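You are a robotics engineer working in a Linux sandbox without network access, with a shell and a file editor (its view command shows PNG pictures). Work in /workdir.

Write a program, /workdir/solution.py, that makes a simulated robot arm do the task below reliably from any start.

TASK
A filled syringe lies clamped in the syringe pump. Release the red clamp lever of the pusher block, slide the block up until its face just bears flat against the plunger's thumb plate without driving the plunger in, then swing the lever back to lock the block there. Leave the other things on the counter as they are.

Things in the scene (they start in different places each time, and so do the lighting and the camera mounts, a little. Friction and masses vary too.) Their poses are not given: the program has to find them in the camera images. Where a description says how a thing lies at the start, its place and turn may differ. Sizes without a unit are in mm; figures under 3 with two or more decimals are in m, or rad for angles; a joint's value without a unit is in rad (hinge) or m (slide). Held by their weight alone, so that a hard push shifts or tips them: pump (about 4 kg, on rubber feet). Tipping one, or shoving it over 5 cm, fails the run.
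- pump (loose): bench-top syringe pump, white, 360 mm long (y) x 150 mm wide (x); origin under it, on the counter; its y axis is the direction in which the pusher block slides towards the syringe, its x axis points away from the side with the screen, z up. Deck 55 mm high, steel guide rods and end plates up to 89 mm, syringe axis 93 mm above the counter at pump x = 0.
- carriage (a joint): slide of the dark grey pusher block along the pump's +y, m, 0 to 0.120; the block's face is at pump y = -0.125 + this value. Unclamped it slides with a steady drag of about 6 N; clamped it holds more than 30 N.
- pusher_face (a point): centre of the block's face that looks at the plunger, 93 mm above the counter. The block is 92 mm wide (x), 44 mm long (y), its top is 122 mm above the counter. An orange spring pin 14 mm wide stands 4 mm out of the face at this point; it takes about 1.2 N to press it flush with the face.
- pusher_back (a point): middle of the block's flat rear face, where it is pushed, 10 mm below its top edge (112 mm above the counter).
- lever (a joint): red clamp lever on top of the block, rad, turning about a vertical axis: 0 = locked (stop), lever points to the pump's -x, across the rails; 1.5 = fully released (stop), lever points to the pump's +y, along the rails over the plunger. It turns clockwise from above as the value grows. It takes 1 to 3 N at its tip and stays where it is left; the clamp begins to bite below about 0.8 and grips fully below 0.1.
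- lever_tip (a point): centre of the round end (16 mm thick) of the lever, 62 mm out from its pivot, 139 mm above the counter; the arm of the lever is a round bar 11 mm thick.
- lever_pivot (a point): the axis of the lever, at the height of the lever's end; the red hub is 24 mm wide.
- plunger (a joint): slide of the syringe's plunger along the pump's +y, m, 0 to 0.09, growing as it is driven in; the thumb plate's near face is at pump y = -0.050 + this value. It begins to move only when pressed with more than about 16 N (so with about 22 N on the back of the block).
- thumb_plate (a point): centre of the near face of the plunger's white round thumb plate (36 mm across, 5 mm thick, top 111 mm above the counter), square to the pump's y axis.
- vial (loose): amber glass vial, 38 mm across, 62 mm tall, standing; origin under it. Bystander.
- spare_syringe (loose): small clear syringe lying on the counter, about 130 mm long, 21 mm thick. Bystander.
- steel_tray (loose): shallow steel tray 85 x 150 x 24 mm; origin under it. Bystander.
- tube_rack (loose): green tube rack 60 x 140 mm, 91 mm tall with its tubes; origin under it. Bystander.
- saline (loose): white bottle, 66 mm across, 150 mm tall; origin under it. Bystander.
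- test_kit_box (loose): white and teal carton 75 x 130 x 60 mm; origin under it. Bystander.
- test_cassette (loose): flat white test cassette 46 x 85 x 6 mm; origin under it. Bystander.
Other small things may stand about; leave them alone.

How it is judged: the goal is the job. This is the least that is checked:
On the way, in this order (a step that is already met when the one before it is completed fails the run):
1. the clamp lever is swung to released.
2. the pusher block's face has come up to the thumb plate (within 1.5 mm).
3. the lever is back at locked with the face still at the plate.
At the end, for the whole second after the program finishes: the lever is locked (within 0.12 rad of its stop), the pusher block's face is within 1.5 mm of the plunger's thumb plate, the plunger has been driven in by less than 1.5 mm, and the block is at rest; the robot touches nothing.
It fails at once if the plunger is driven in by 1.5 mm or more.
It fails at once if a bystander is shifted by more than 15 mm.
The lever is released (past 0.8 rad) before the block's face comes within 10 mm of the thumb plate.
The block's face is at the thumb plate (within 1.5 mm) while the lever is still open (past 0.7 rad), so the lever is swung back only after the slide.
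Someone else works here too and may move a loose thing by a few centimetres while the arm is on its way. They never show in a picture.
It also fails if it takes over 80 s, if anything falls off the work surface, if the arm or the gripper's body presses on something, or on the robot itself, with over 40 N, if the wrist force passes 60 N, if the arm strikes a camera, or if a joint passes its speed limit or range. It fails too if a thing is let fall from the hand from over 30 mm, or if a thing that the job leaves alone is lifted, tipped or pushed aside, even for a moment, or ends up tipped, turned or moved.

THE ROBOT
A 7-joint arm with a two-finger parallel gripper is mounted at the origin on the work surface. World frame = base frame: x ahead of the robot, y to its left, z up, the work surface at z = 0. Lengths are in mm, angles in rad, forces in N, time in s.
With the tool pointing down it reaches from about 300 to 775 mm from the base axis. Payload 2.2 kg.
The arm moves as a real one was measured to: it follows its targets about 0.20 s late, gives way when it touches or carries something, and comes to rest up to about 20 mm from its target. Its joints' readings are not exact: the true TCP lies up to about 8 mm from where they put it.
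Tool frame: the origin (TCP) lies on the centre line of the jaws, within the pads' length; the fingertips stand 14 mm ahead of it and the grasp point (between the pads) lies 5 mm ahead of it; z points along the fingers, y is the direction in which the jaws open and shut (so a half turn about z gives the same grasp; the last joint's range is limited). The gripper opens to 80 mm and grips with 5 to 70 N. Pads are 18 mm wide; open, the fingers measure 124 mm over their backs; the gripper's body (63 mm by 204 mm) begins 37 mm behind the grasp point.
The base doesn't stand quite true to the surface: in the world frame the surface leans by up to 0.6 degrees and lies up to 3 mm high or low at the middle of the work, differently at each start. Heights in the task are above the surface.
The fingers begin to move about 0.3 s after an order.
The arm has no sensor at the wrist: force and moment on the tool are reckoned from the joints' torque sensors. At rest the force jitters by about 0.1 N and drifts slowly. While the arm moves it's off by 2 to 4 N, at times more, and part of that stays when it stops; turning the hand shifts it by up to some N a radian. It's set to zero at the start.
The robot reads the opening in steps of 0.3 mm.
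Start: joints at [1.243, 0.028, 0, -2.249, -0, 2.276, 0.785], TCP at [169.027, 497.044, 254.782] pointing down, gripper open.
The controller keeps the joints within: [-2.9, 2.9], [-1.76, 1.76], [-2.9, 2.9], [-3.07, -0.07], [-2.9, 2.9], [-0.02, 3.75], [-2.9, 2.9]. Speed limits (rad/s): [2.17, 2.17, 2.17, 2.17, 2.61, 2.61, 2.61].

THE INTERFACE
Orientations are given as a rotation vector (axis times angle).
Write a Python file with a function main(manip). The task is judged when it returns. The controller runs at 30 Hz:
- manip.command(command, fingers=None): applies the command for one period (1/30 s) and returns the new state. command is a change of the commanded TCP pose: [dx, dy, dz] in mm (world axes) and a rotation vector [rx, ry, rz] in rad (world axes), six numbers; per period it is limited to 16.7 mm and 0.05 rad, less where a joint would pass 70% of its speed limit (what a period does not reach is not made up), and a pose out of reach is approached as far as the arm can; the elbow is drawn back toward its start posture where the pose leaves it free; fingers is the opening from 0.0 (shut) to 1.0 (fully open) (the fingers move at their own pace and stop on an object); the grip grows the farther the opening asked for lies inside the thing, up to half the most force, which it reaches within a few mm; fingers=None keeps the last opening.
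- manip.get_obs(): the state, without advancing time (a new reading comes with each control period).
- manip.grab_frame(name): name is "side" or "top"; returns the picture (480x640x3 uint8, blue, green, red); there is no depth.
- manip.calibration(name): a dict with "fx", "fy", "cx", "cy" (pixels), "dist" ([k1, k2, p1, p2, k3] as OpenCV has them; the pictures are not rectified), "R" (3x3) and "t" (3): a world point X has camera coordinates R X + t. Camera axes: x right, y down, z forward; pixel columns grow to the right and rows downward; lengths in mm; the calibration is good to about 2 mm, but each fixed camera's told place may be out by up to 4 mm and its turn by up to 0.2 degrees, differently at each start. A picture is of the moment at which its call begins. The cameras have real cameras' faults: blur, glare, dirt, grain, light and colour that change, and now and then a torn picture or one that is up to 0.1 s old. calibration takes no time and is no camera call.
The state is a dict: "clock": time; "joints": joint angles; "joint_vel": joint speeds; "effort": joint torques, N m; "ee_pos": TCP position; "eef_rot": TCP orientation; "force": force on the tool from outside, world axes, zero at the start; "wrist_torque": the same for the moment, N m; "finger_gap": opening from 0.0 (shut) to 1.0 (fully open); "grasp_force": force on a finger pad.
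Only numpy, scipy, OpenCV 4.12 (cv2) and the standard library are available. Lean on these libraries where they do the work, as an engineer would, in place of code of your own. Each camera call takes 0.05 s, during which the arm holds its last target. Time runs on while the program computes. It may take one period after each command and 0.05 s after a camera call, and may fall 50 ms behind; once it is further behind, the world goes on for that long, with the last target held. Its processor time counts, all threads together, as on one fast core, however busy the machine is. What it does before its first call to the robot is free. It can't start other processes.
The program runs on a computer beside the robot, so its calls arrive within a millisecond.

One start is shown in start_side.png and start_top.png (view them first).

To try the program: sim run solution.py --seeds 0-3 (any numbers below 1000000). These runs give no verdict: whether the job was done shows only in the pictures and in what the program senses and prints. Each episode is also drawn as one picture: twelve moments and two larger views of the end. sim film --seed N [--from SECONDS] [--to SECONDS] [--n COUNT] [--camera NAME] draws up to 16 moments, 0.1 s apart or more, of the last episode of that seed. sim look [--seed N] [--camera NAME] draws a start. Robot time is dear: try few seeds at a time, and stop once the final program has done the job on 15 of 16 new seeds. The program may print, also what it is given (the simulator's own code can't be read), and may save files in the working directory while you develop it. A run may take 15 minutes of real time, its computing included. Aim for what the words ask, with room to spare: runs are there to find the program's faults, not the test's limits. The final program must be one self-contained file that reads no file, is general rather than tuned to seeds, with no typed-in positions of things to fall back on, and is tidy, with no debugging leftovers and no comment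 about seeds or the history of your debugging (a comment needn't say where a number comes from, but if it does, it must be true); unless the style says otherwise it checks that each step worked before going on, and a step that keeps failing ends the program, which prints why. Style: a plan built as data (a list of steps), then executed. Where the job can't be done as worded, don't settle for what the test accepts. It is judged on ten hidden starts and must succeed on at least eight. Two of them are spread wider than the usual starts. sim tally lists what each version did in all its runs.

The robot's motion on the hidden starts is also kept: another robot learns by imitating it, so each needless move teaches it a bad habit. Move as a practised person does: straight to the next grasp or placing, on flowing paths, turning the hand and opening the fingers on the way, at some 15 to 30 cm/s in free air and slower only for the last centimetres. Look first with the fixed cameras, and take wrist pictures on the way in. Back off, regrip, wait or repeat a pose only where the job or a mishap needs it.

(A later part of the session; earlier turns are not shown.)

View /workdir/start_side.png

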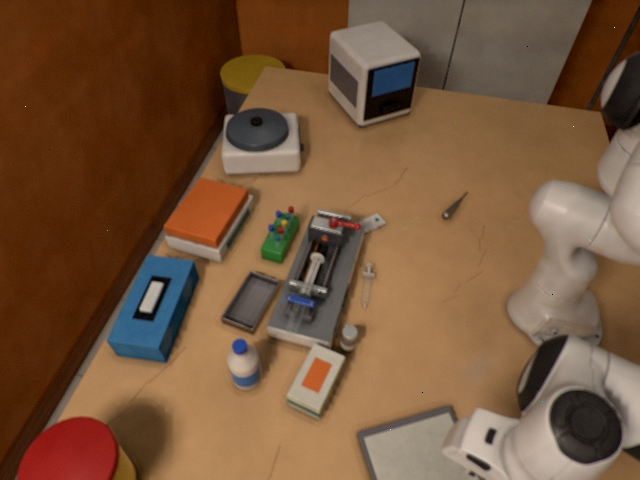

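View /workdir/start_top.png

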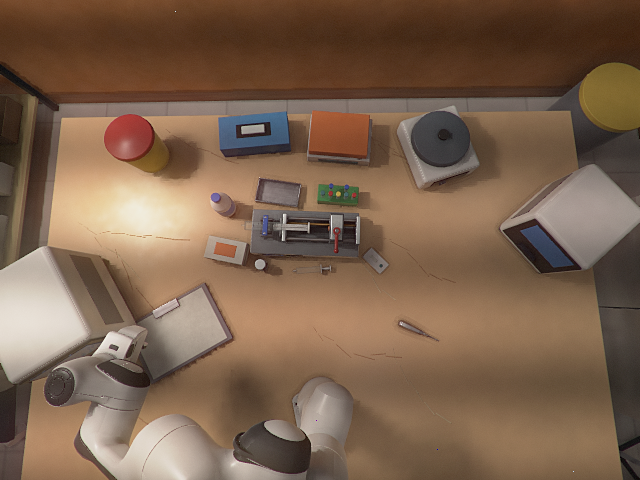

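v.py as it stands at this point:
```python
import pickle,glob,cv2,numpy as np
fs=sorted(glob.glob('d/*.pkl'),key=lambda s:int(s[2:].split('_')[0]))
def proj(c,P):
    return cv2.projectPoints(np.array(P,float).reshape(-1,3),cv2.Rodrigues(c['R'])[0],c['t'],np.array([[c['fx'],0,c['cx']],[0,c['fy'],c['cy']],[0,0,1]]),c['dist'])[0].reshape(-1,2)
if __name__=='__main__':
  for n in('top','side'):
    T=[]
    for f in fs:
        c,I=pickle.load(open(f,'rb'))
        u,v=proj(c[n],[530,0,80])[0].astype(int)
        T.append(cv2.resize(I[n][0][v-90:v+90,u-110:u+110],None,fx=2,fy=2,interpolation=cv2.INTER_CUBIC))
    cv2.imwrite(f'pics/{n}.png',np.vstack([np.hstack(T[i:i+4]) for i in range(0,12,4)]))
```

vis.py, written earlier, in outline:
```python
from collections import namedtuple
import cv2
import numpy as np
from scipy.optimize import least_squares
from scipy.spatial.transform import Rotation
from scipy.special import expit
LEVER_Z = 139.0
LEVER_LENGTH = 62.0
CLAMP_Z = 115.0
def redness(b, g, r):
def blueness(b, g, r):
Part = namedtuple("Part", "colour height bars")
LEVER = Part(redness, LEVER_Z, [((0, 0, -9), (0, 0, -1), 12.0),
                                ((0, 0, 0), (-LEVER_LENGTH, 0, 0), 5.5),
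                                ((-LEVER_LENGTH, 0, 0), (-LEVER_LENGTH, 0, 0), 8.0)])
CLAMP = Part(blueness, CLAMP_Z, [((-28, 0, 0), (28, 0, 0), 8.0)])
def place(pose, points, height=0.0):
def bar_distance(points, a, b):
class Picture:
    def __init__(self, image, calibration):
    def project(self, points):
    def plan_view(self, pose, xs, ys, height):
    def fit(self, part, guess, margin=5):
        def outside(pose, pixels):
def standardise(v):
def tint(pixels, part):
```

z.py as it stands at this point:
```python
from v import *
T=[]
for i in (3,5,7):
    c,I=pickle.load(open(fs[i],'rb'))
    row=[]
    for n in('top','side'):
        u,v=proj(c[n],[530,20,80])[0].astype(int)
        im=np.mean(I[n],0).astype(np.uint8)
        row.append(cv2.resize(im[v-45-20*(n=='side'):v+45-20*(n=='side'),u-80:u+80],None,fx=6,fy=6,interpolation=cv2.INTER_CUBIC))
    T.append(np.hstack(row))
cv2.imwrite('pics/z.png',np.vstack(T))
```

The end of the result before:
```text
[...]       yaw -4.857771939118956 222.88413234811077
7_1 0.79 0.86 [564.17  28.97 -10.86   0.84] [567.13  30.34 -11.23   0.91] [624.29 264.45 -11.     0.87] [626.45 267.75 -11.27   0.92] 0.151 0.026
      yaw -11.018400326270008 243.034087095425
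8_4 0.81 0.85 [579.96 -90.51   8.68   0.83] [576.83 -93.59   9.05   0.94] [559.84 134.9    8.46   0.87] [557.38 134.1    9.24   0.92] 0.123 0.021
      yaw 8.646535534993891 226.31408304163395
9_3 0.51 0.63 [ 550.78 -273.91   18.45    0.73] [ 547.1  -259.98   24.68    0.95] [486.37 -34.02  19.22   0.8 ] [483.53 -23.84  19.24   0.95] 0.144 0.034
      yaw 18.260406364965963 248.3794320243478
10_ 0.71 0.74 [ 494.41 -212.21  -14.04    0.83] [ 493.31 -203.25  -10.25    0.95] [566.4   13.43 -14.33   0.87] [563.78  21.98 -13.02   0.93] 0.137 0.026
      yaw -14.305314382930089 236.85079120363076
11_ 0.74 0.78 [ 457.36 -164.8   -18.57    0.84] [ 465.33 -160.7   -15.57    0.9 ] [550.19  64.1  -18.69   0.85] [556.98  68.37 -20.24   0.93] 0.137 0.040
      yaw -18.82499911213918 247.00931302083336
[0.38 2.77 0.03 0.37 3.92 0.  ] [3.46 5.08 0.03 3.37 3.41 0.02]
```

```bash
cd /workdir; cat > t2.py <<'E'
from v import fs; from vis import *; import pickle
out=pickle.load(open('fit.pk','rb'))
xs=np.arange(70,-100,-.25); ys=np.arange(-60,300,.25)
rows=[]
for z in (105,122,139):
  for k,n in enumerate(('top','side')):
    A=[]
    for f,(L,B,yaw) in zip(fs,out):
        c,I=pickle.load(open(f,'rb'))
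        A.append(Picture(np.mean(I[n],0).astype(np.uint8),c[n]).plan_view((*L[k][0][:2],yaw),xs,ys,z))
    a=np.mean(A,0).astype(np.uint8)[:,:700].copy() if z!=105 else np.mean(A,0).astype(np.uint8)
    for y in range(-60,300,20):
        cv2.line(a,((y+60)*4,0),((y+60)*4,12),(0,255,0));cv2.putText(a,str(y),((y+60)*4,25),0,.4,(0,255,0))
    for x in range(60,-100,-20):
        cv2.line(a,(0,(70-x)*4),(12,(70-x)*4),(0,255,0));cv2.putText(a,str(x),(14,(70-x)*4),0,.4,(0,255,0))
    cv2.circle(a,(240,280),2,(0,255,0),-1)
    rows.append(a)
cv2.imwrite('pics/z.png',np.vstack([rows[0][:,:1400],np.hstack(rows[2:4])]))
xs=np.arange(50,-30,-.5); ys=np.arange(0,200,.5)
T=[]
for f,(L,B,yaw) in zip(fs,out):
    c,I=pickle.load(open(f,'rb'))
    T.append(np.hstack([Picture(I[n][0],c[n]).plan_view((*L[k][0][:2],yaw),xs,ys,z) for k,(n,z) in enumerate((('top',100),('side',100)))]))
cv2.imwrite('pics/z2.png',np.hstack([np.vstack(T[:6]),np.vstack(T[6:])]))
E
python3 t2.py
```

View /workdir/pics/z.png

View /workdir/pics/z2.png

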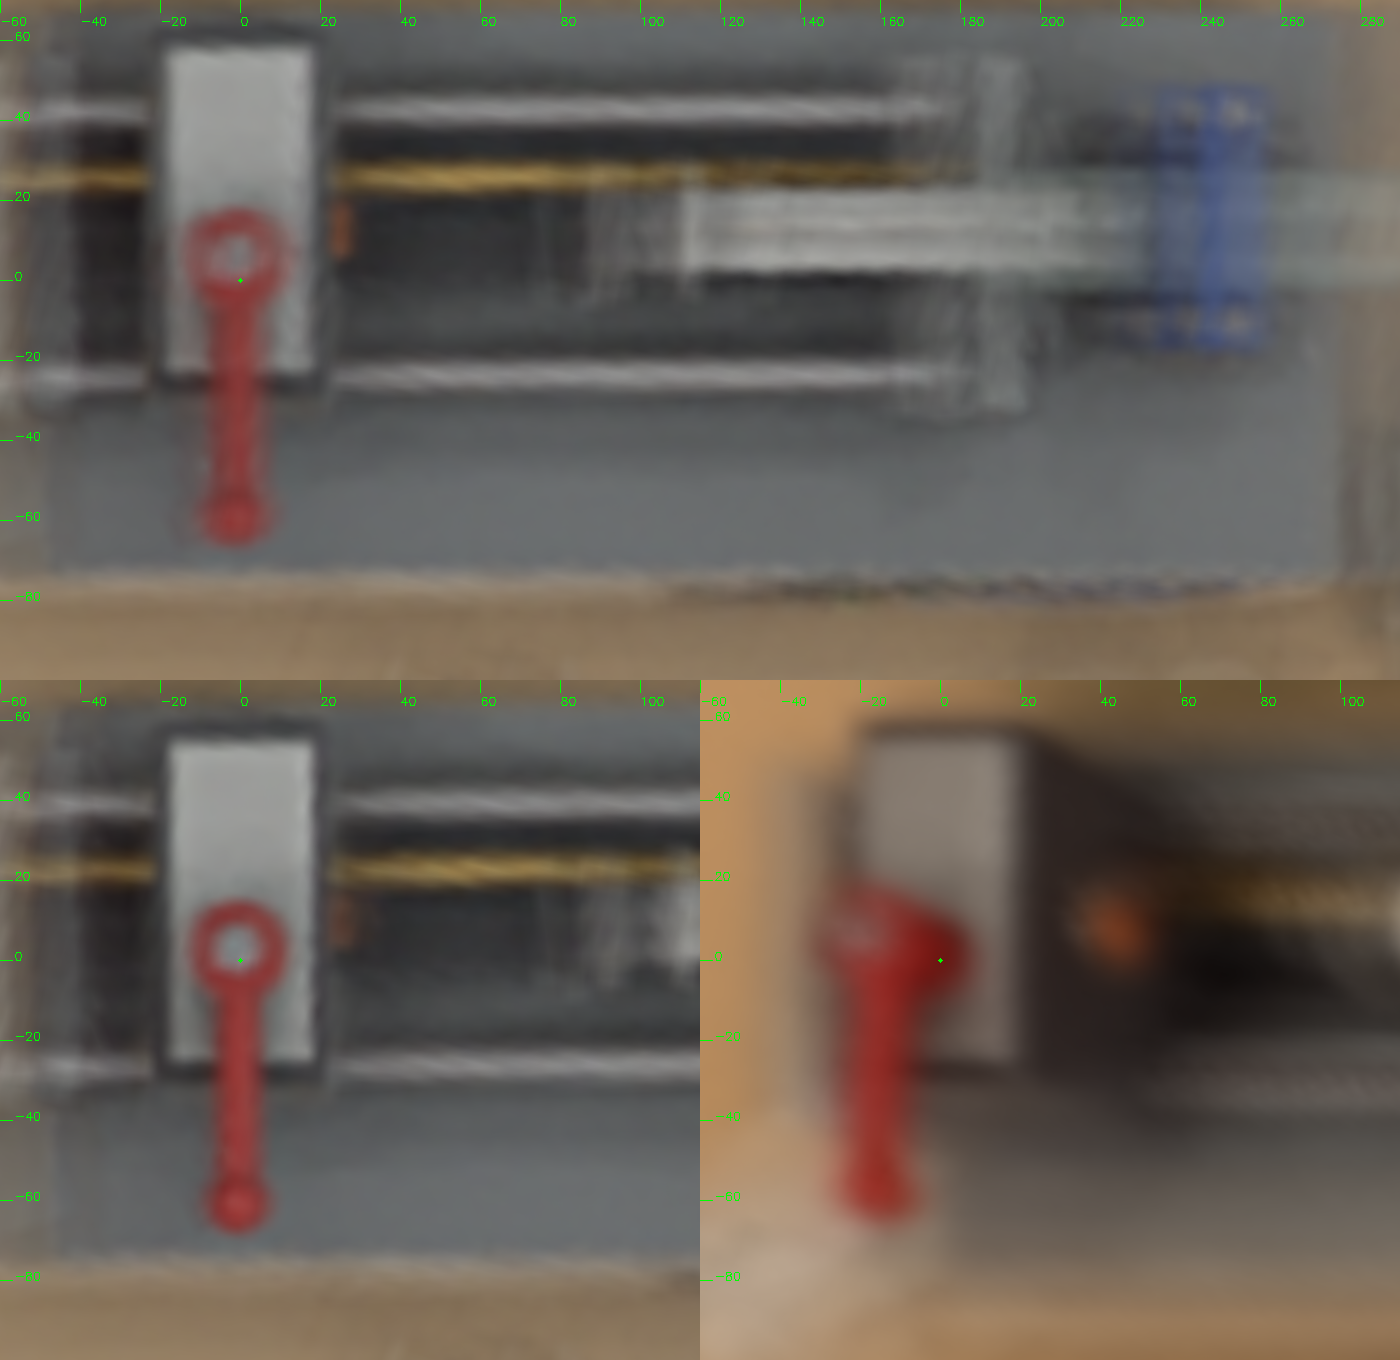

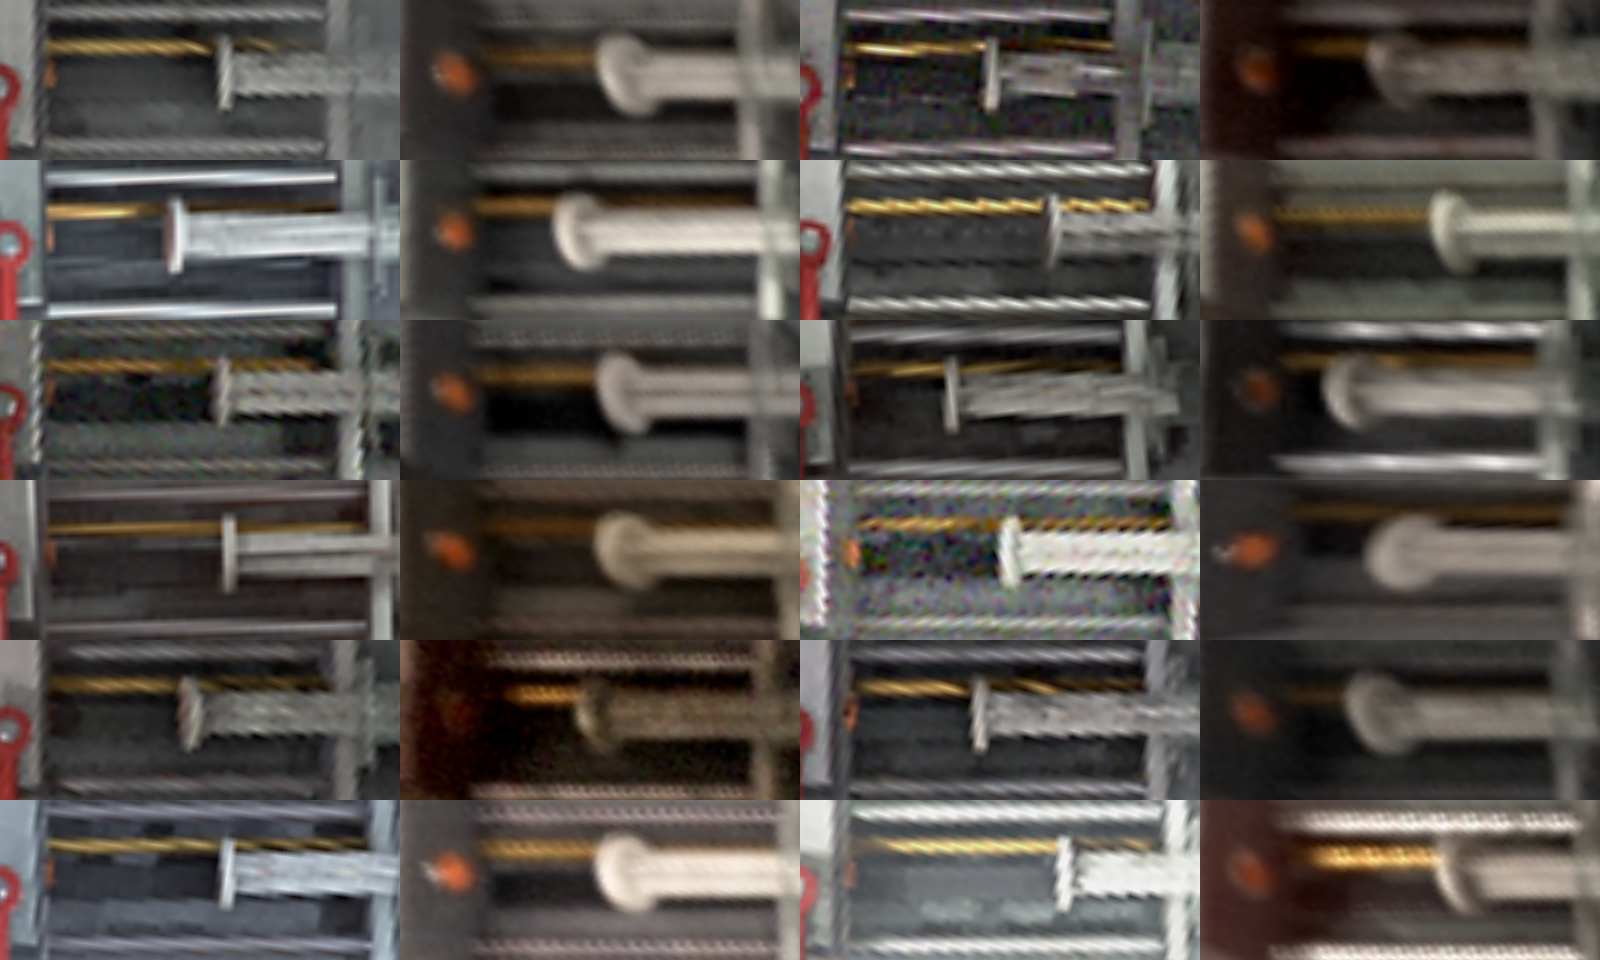

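```bash
cd /workdir; mkdir -p e; cat vis.py > exp1.py; cat >> exp1.py <<'E'
import pickle,os
def main(m):
    cal={n:m.calibration(n) for n in('top','side')}
    P=[Picture(m.grab_frame(n),cal[n]) for n in cal]
    g,s=search(P,LEVER,(530,0),(250,400),np.radians(np.arange(-48,49,12)))
    L=[p.fit(LEVER,g)[0] for p in P]; pose=L[0]; print(L)
    o=m.get_obs(); log=[];ims=[]
    S=dict(p=o['ee_pos'].copy(),R=Rotation.from_rotvec(o['eef_rot']))
    def step(p,R):
        o=m.command(np.r_[p-S['p'],(R*S['R'].inv()).as_rotvec()],0.0);S['p']=p;S['R']=R
        log.append(dict(o,cmd=p,cmdR=R.as_rotvec()));return o
    Rg=Rotation.from_euler('z',pose[2]-np.pi/2*0)*Rotation.from_matrix([[0,1,0],[1,0,0],[0,0,-1]])
    def mv(p,T,R=Rg,hold=1.0):
        p0,R0=S['p'],S['R'];n=int(T*30)
        for i in range(1,n+1):
            u=i/n;u=u**3*(10-15*u+6*u*u)
            step(p0+(p-p0)*u,Rotation.from_rotvec((R*R0.inv()).as_rotvec()*u)*R0)
        for i in range(int(hold*30)): o=step(p,R)
        o=m.get_obs();print(o['clock'],o['ee_pos']-p,(Rotation.from_rotvec(o['eef_rot'])*R.inv()).as_rotvec(),o['force'])
    def snap(): ims.append((m.get_obs(),{n:m.grab_frame(n) for n in cal}))
    mv(place(pose,(-55,-30,195)),3.5);snap()
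    mv(place(pose,(-55,30,195)),1.5)
    mv(place(pose,(38,0,195)),1);snap()
    f0=m.get_obs()['force']
    for i in range(200):
        o=step(S['p']+[0,0,-.6],Rg)
        if o['force'][2]-f0[2]>10:break
    mv(S['p'],.1);print('touch z',m.get_obs()['ee_pos'][2]-14-122);snap()
    mv(place(pose,(38,0,195)),1)
    pickle.dump((cal,L,log,ims),open('/workdir/e/%d.pk'%len(os.listdir('/workdir/e')),'wb'))
E
sim run exp1.py --seeds 0-2; cat > p1.py <<'E'
import pickle,numpy as np,cv2,sys
try:
    import matplotlib; print('mpl')
except Exception as e: print(e)
E
python3 p1.py
```

```text
seed 0: ran (17.77 s)
  peaks (forces smoothed over 0.04 s; joint_speed as a share of its limit): {'wrist_N': 14.23, 'joint_speed': 0.31}
  printed:
    [array([ 4.84849750e+02, -1.27786778e+02, -3.46891442e-01]), array([ 4.78622664e+02, -1.26376599e+02, -3.22211841e-01])]
    4.6 [-7.8645063   5.23142559  1.00638053] [ 0.00520986  0.01700666 -0.00603787] [-0.80980107  0.78439134 -1.08170091]
    7.2 [-8.49360587  2.35677369  0.66241816] [0.00266413 0.01653405 0.01570104] [-1.20824281  1.45554462 -0.7770479 ]
    9.2 [-5.06404844  3.37515353 -1.90667759] [-0.00521041 -0.00226122 -0.00623595] [-1.44908045 -0.19899499 -0.14614193]
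    14.3667 [-5.25948727  3.89019301 17.44190858] [ 0.00817178  0.01722605 -0.00774845] [-6.91412431  2.45435109 13.07986681]
    touch z 5.041908579201447
    16.4667 [ 0.4021001   3.20600241 -4.21805327] [ 0.00737157 -0.00266528 -0.00715051] [ 0.9690221   1.72294221 -1.26770171]
seed 1: ran (18.03 s)
  peaks (forces smoothed over 0.04 s; joint_speed as a share of its limit): {'wrist_N': 11.31, 'joint_speed': 0.31}
  printed:
    [array([5.55116334e+02, 9.30450919e+01, 1.92884386e-02]), array([5.55767888e+02, 8.74024921e+01, 1.93214657e-02])]
    4.6 [-7.67009974  1.10270069 -0.07678251] [ 0.00032436  0.01406527 -0.00776113] [ 0.46300071  3.17207285 -1.95056638]
    7.2 [-6.90031669 -0.19493808 -0.32819492] [0.00967558 0.0104052  0.01188267] [ 1.68259126  2.44060156 -0.11404207]
    9.2 [-5.18360969  1.26722751 -1.99588068] [ 0.0027553  -0.00319139 -0.01035985] [1.0151228  1.78839236 0.8547135 ]
    14.6333 [-4.00624926  2.92817249 19.91438828] [ 0.01081749  0.01111062 -0.0112581 ] [-0.53417254  2.28701034 10.87776707]
    touch z 2.7143882808458955
    16.7333 [ 0.08378302  3.22716688 -4.12540103] [ 0.01443874  0.0003782  -0.00919267] [-0.40045166  1.44391583 -0.1813068 ]
seed 2: ran (17.98 s, 0.12 s of it while the program computed)
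  peaks (forces smoothed over 0.04 s; joint_speed as a share of its limit): {'wrist_N': 12.52, 'joint_speed': 0.28}
  printed:
    [array([ 5.25234772e+02, -1.87462693e+01, -2.79726906e-01]), array([ 5.26363074e+02, -1.24658675e+01, -2.58419145e-01])]
    4.65 [-8.34391594  2.49627608  0.78255282] [-0.00181839  0.01570129 -0.00632797] [ 1.13693149 -0.24988987  2.69253962]
    7.25 [-7.40735187 -0.25707562  0.02082766] [-0.00210738  0.00896995  0.01856259] [-0.41317952 -1.67380521 -0.5911232 ]
    9.25 [-5.26518584  1.90157257 -1.89063536] [-0.00521904 -0.00418953 -0.0070586 ] [ 0.71310379 -2.42466934 -1.30424586]
    14.5167 [-5.71440981  2.53285963 16.77669223] [ 0.00571116  0.01822779 -0.00884211] [-5.88462624 -0.93149376 11.07116977]
    touch z 2.576692225132973
    16.6167 [ 0.25149951  3.02736416 -4.22947187] [ 0.0088966  -0.00243692 -0.00809622] [-0.69038959  0.49649023  0.11119793]
seed 0 drawn, picture: /workdir/pics/film_15_0.png
seed 1 drawn, picture: /workdir/pics/film_15_1.png
seed 2 drawn, picture: /workdir/pics/film_15_2.png
3 run
No module named 'matplotlib'
```

View /workdir/pics/film_15_0.png

```bash
cd /workdir; cat > p1.py <<'E'
import pickle,numpy as np,cv2,sys
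from vis import *
np.set_printoptions(precision=1,suppress=True,linewidth=200)
rows=[]
for k in range(3):
    cal,L,log,ims=pickle.load(open(f'e/{k}.pk','rb'))
    if k==0:
        for o in log[::5]: print('%.2f'%o['clock'],o['cmd'],o['ee_pos']-o['cmd'],o['force'])
    T=[]
    for (o,I),n in ((ims[0],'side'),(ims[1],'side'),(ims[2],'side'),(ims[0],'top')):
        p=Picture(I[n],cal[n]); R=Rotation.from_rotvec(o['eef_rot'])
        u,v=p.project(o['ee_pos']).astype(int)
        im=cv2.resize(I[n][v-60:v+60,u-60:u+60],None,fx=4,fy=4,interpolation=cv2.INTER_CUBIC)
        for d in([9,0,14],[-9,0,14]):
            q=(p.project(o['ee_pos']+R.apply(d))-(u-60,v-60)+.5)*4
            cv2.circle(im,tuple(q.astype(int)),2,(0,255,0),-1)
        T.append(im)
    rows.append(np.hstack(T))
cv2.imwrite('pics/z.png',np.vstack(rows))
E
python3 p1.py
```

View /workdir/pics/z.png

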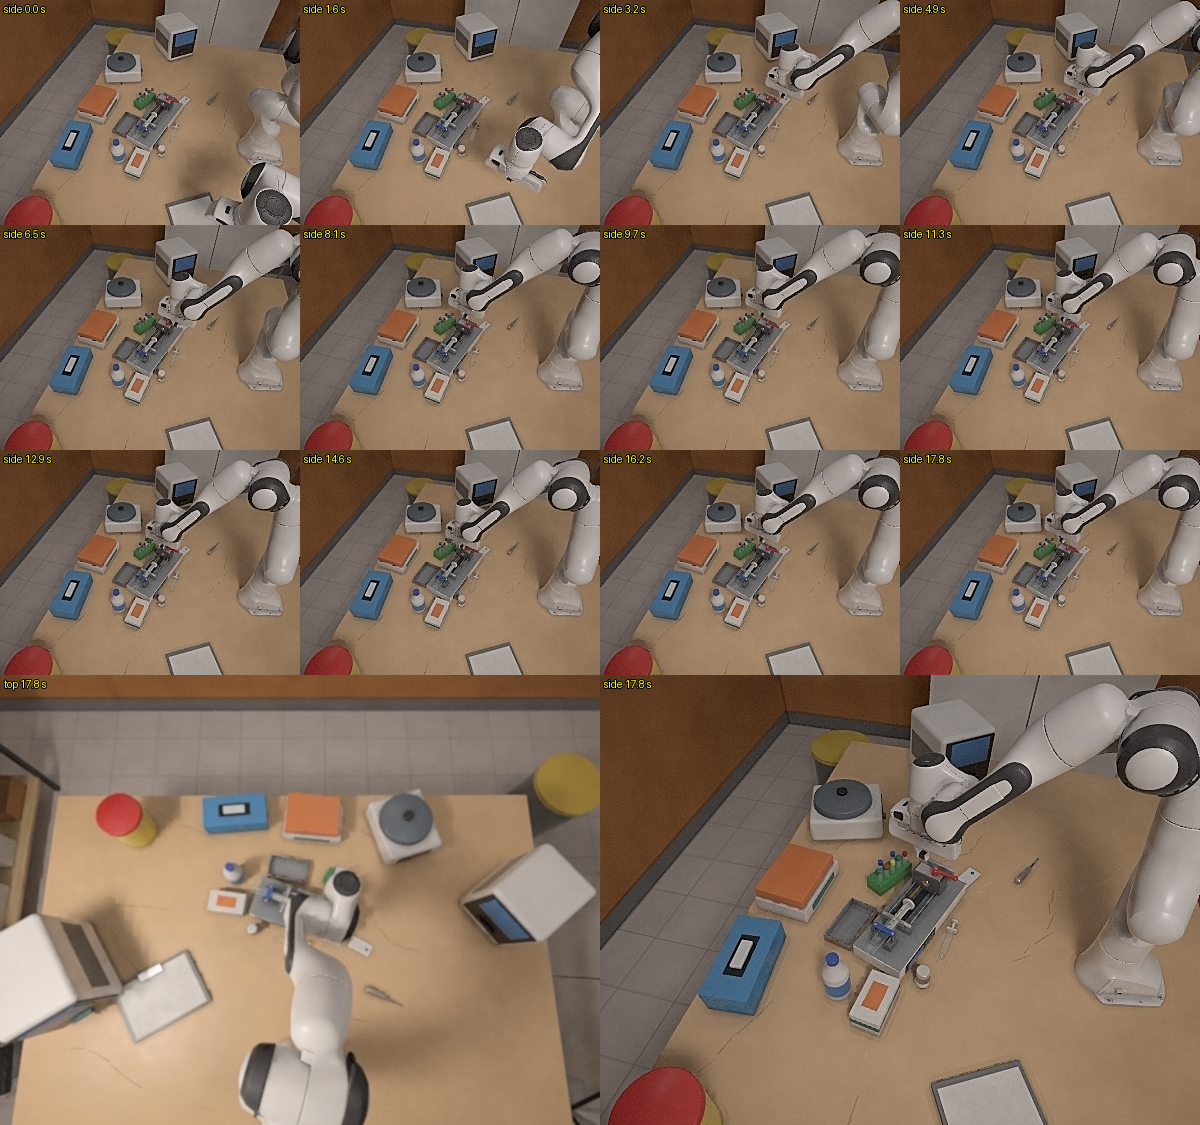

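```text
0.18 [168.2 494.6 251.6] [-0. -0. -0.] [-0.2 -0.4 -0. ]
0.35 [168.7 493.7 251.5] [-0.5  0.9  0.1] [ 0.  -0.4 -0.2]
0.52 [171.1 489.5 251. ] [-2.9  4.9  0.3] [-0.3 -0.4  0.2]
0.68 [176.4 480.  250. ] [-6.9 12.2 -0.5] [ 0.8  0.6 -0.2]
0.85 [185.3 464.1 248.3] [-10.3  21.4  -2.6] [-1.7  0.8  0.3]
1.02 [198.1 441.4 245.9] [-13.2  30.3  -3.1] [ 0.2 -0.7  1. ]
1.18 [214.6 412.  242.7] [-15.9  38.9  -2.1] [-1.5 -0.3  0. ]
1.35 [234.5 376.5 238.9] [-18.4  46.2  -1. ] [-0.3  0.2  0.2]
1.52 [257.3 335.9 234.6] [-20.   51.5  -0.1] [0.9 0.6 1.5]
1.68 [282.2 291.7 229.8] [-21.   54.6   0.8] [-0.7  0.1 -0.7]
1.85 [308.2 245.2 224.8] [-21.9  55.3   1.6] [-0.7 -0.1 -0.7]
2.02 [334.6 198.3 219.8] [-22.8  54.2   2.5] [ 0.6 -0.6 -0.4]
2.18 [360.3 152.5 214.9] [-23.9  51.6   3.3] [-0.7  0.2  0.4]
2.35 [384.4 109.6 210.2] [-25.   48.1   4.4] [ 0.5 -0.7 -0.5]
2.52 [406.1  70.9 206.1] [-28.1  43.7   6.5] [ 0.3  0.9 -1.3]
2.68 [424.7  37.7 202.5] [-30.3  37.7   6.7] [ 0.2 -1.4  1.5]
2.85 [439.8  10.9 199.7] [-28.4  30.9   6.8] [-0.9 -0.7 -0.9]
3.02 [451.   -9.  197.5] [-24.7  24.8   6.2] [ 0.3 -1.4  1.1]
3.18 [458.4 -22.3 196.1] [-20.1  18.2   4.9] [ 0.6 -1.4  1.2]
3.35 [462.5 -29.5 195.3] [-15.5  10.3   3.2] [ 2.  -1.1 -0.3]
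3.52 [463.9 -32.1 195. ] [-11.7   4.7   2. ] [ 0.6 -2.5  0.3]
3.68 [464.1 -32.4 195. ] [-9.3  2.5  1.1] [ 0.3 -1.5  0.4]
3.85 [464.1 -32.4 195. ] [-8.5  2.5  0.7] [-0.6 -0.1  1.7]
4.02 [464.1 -32.4 195. ] [-8.4  2.7  0.7] [-0.5 -0.6  1.3]
4.18 [464.1 -32.4 195. ] [-8.3  2.6  0.8] [-0.3 -0.9  2.1]
4.35 [464.1 -32.4 195. ] [-8.3  2.5  0.8] [ 0.5 -0.6  2.2]
4.52 [464.1 -32.4 195. ] [-8.3  2.5  0.8] [ 0.8 -0.2  2.6]
4.78 [464.1 -32.4 195. ] [-8.4  2.4  0.8] [ 1.5 -0.2  2.5]
4.95 [464.4 -31.3 195. ] [-8.7  1.3  0.7] [ 1.6 -0.3  2.5]
5.12 [465.7 -26.8 195. ] [-9.8 -2.2  0.8] [ 0.9 -0.7  0.5]
5.28 [468.1 -18.3 195. ] [-11.2  -6.9   1. ] [-0.5 -1.  -0.1]
5.45 [471.3  -7.2 195. ] [-12.3 -10.5   1.1] [-0.3 -1.1 -1.4]
5.62 [474.7   4.7 195. ] [-12.6 -11.9   1.2] [ 0.  -1.6  0.1]
5.78 [477.7  15.  195. ] [-12.1 -10.3   1.1] [ 0.1 -0.   1.7]
5.95 [479.7  21.9 195. ] [-10.9  -6.9   0.8] [ 0.9 -0.4 -0.8]
6.12 [480.6  24.9 195. ] [-9.3 -2.6  0.5] [ 0.1 -0.5  0.2]
6.28 [480.7  25.3 195. ] [-8.   0.2  0.2] [ 1.5 -2.4 -1. ]
6.45 [480.7  25.3 195. ] [-7.5  0.2  0. ] [ 0.6 -2.3 -0.7]
6.62 [480.7  25.3 195. ] [-7.4 -0.3  0. ] [-0.5 -2.  -1. ]
6.78 [480.7  25.3 195. ] [-7.4 -0.3  0. ] [ 0.  -2.2 -1. ]
6.95 [480.7  25.3 195. ] [-7.4 -0.2  0. ] [ 0.  -1.6 -0.8]
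7.12 [480.7  25.3 195. ] [-7.4 -0.2  0. ] [-0.1 -1.8 -0.6]
7.28 [480.7  25.3 195. ] [-7.4 -0.2  0. ] [-0.5 -1.7 -0.4]
7.45 [485.4  22.1 195. ] [-12.    2.8   0.1] [-0.6 -1.3 -0.9]
7.62 [501.9  11.  195. ] [-25.   11.6   0.9] [-1.2 -1.3  0.1]
7.78 [526.3  -5.4 195. ] [-36.2  19.5   2.7] [-1.6  0.5 -0.9]
7.95 [548.5 -20.3 195. ] [-36.8  19.8   3.8] [-1.5 -1.4  0.4]
8.12 [560.2 -28.2 195. ] [-26.   11.9   3.1] [-0.1  0.2  0.1]
8.28 [561.8 -29.2 195. ] [-12.3   3.    0.5] [ 0.4 -1.9  0.2]
8.45 [561.8 -29.2 195. ] [-6.6  0.7 -1.9] [ 2.4 -0.8 -0.6]
8.62 [561.8 -29.2 195. ] [-5.6  1.3 -2.1] [-0.2 -2.3 -0.6]
8.78 [561.8 -29.2 195. ] [-5.3  1.8 -1.8] [ 0.3 -2.3 -1.3]
8.95 [561.8 -29.2 195. ] [-5.3  1.8 -1.8] [ 1.  -2.1 -1.3]
9.12 [561.8 -29.2 195. ] [-5.3  1.8 -1.9] [ 0.8 -1.7 -0.5]
9.38 [561.8 -29.2 194.4] [-5.3  2.  -1.3] [ 0.1 -2.2 -0.8]
9.55 [561.8 -29.2 191.4] [-5.3  2.   1.5] [-0.3 -2.5 -0.2]
9.72 [561.8 -29.2 188.4] [-5.7  2.1  3. ] [ 0.7 -1.   1.3]
9.88 [561.8 -29.2 185.4] [-6.4  2.2  3.1] [-0.  -1.  -1.9]
10.05 [561.8 -29.2 182.4] [-7.2  2.3  3.2] [ 0.5 -0.6  0.2]
10.22 [561.8 -29.2 179.4] [-7.9  2.4  3.5] [ 0.8 -1.3 -0.3]
10.38 [561.8 -29.2 176.4] [-8.5  2.4  3.9] [ 0.2 -0.9 -0. ]
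10.55 [561.8 -29.2 173.4] [-8.4  2.5  4.2] [-0.4 -1.8  0.3]
10.72 [561.8 -29.2 170.4] [-8.1  2.5  4.2] [2.1 0.5 0.1]
10.88 [561.8 -29.2 167.4] [-7.8  2.5  4.3] [-0.5 -2.  -1.1]
11.05 [561.8 -29.2 164.4] [-7.6  2.5  4.3] [ 0.7 -1.5 -0.1]
11.22 [561.8 -29.2 161.4] [-7.3  2.5  4.4] [ 0.1 -0.6  1.2]
11.38 [561.8 -29.2 158.4] [-7.1  2.5  4.5] [-0.8 -1.9  0.6]
11.55 [561.8 -29.2 155.4] [-6.9  2.5  4.6] [-0.7 -1.5 -0.1]
11.72 [561.8 -29.2 152.4] [-6.7  2.5  4.6] [ 1.1 -1.8  0.3]
11.88 [561.8 -29.2 149.4] [-6.5  2.5  4.7] [ 0.9 -1.1  0.6]
12.05 [561.8 -29.2 146.4] [-6.3  2.6  4.8] [ 1.7 -1.4 -0. ]
12.22 [561.8 -29.2 143.4] [-6.2  2.6  4.8] [ 0.9 -1.2  0.2]
12.38 [561.8 -29.2 140.4] [-6.1  2.6  4.9] [ 0.3 -1.1  1. ]
12.55 [561.8 -29.2 137.4] [-5.9  2.6  4.9] [ 0.4 -1.3 -0.1]
12.72 [561.8 -29.2 134.4] [-5.9  2.6  4.9] [ 0.1 -1.8  0.8]
12.88 [561.8 -29.2 131.4] [-5.7  2.6  7.4] [-3.6 -0.8  5.6]
13.05 [561.8 -29.2 128.4] [-5.7  2.6 10.4] [-3.3 -0.8  5.7]
13.22 [561.8 -29.2 125.4] [-5.7  2.6 13.3] [-4.3 -1.1  6.9]
13.38 [561.8 -29.2 122.4] [-5.7  2.6 16.3] [-5.4 -1.4  9.2]
13.55 [561.8 -29.2 121.8] [-5.7  2.5 16.8] [-6.7 -1.2 11.3]
13.72 [561.8 -29.2 121.8] [-5.7  2.5 16.8] [-6.3 -1.2 11.3]
13.88 [561.8 -29.2 121.8] [-5.7  2.5 16.8] [-6.1 -1.1 11.1]
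14.05 [561.8 -29.2 121.8] [-5.7  2.5 16.8] [-6.  -1.1 11. ]
14.22 [561.8 -29.2 121.8] [-5.7  2.5 16.8] [-5.9 -1.  11. ]
14.38 [561.8 -29.2 121.8] [-5.7  2.5 16.8] [-6.  -1.  11.2]
14.65 [561.8 -29.2 121.8] [-5.7  2.5 16.7] [-5.7 -0.9 11.3]
14.82 [561.8 -29.2 126. ] [-5.7  2.5 12.5] [-5.9 -0.9 11.1]
14.98 [561.8 -29.2 140.9] [-5.7  2.5 -2.2] [-5.4 -0.6  8. ]
15.15 [561.8 -29.2 163. ] [ -4.9   2.6 -23.3] [-1.5 -0.9 -0.2]
15.32 [561.8 -29.2 183.1] [ -0.9   2.8 -33.1] [-0.8  0.4  0.1]
15.48 [561.8 -29.2 193.6] [  1.2   2.9 -23. ] [-0.3  0.1  1.3]
15.65 [561.8 -29.2 195. ] [ 1.   3.  -8.3] [-0.7 -0.2 -0.6]
15.82 [561.8 -29.2 195. ] [ 0.6  3.  -4.1] [-1.1  0.4 -1.2]
15.98 [561.8 -29.2 195. ] [ 0.3  3.  -4.2] [-0.7  0.7 -0.1]
16.15 [561.8 -29.2 195. ] [ 0.3  3.  -4.2] [-0.8  0.4  0.2]
16.32 [561.8 -29.2 195. ] [ 0.2  3.  -4.2] [-0.6  0.4  0.2]
16.48 [561.8 -29.2 195. ] [ 0.3  3.  -4.2] [-0.5  0.4  0.3]
```

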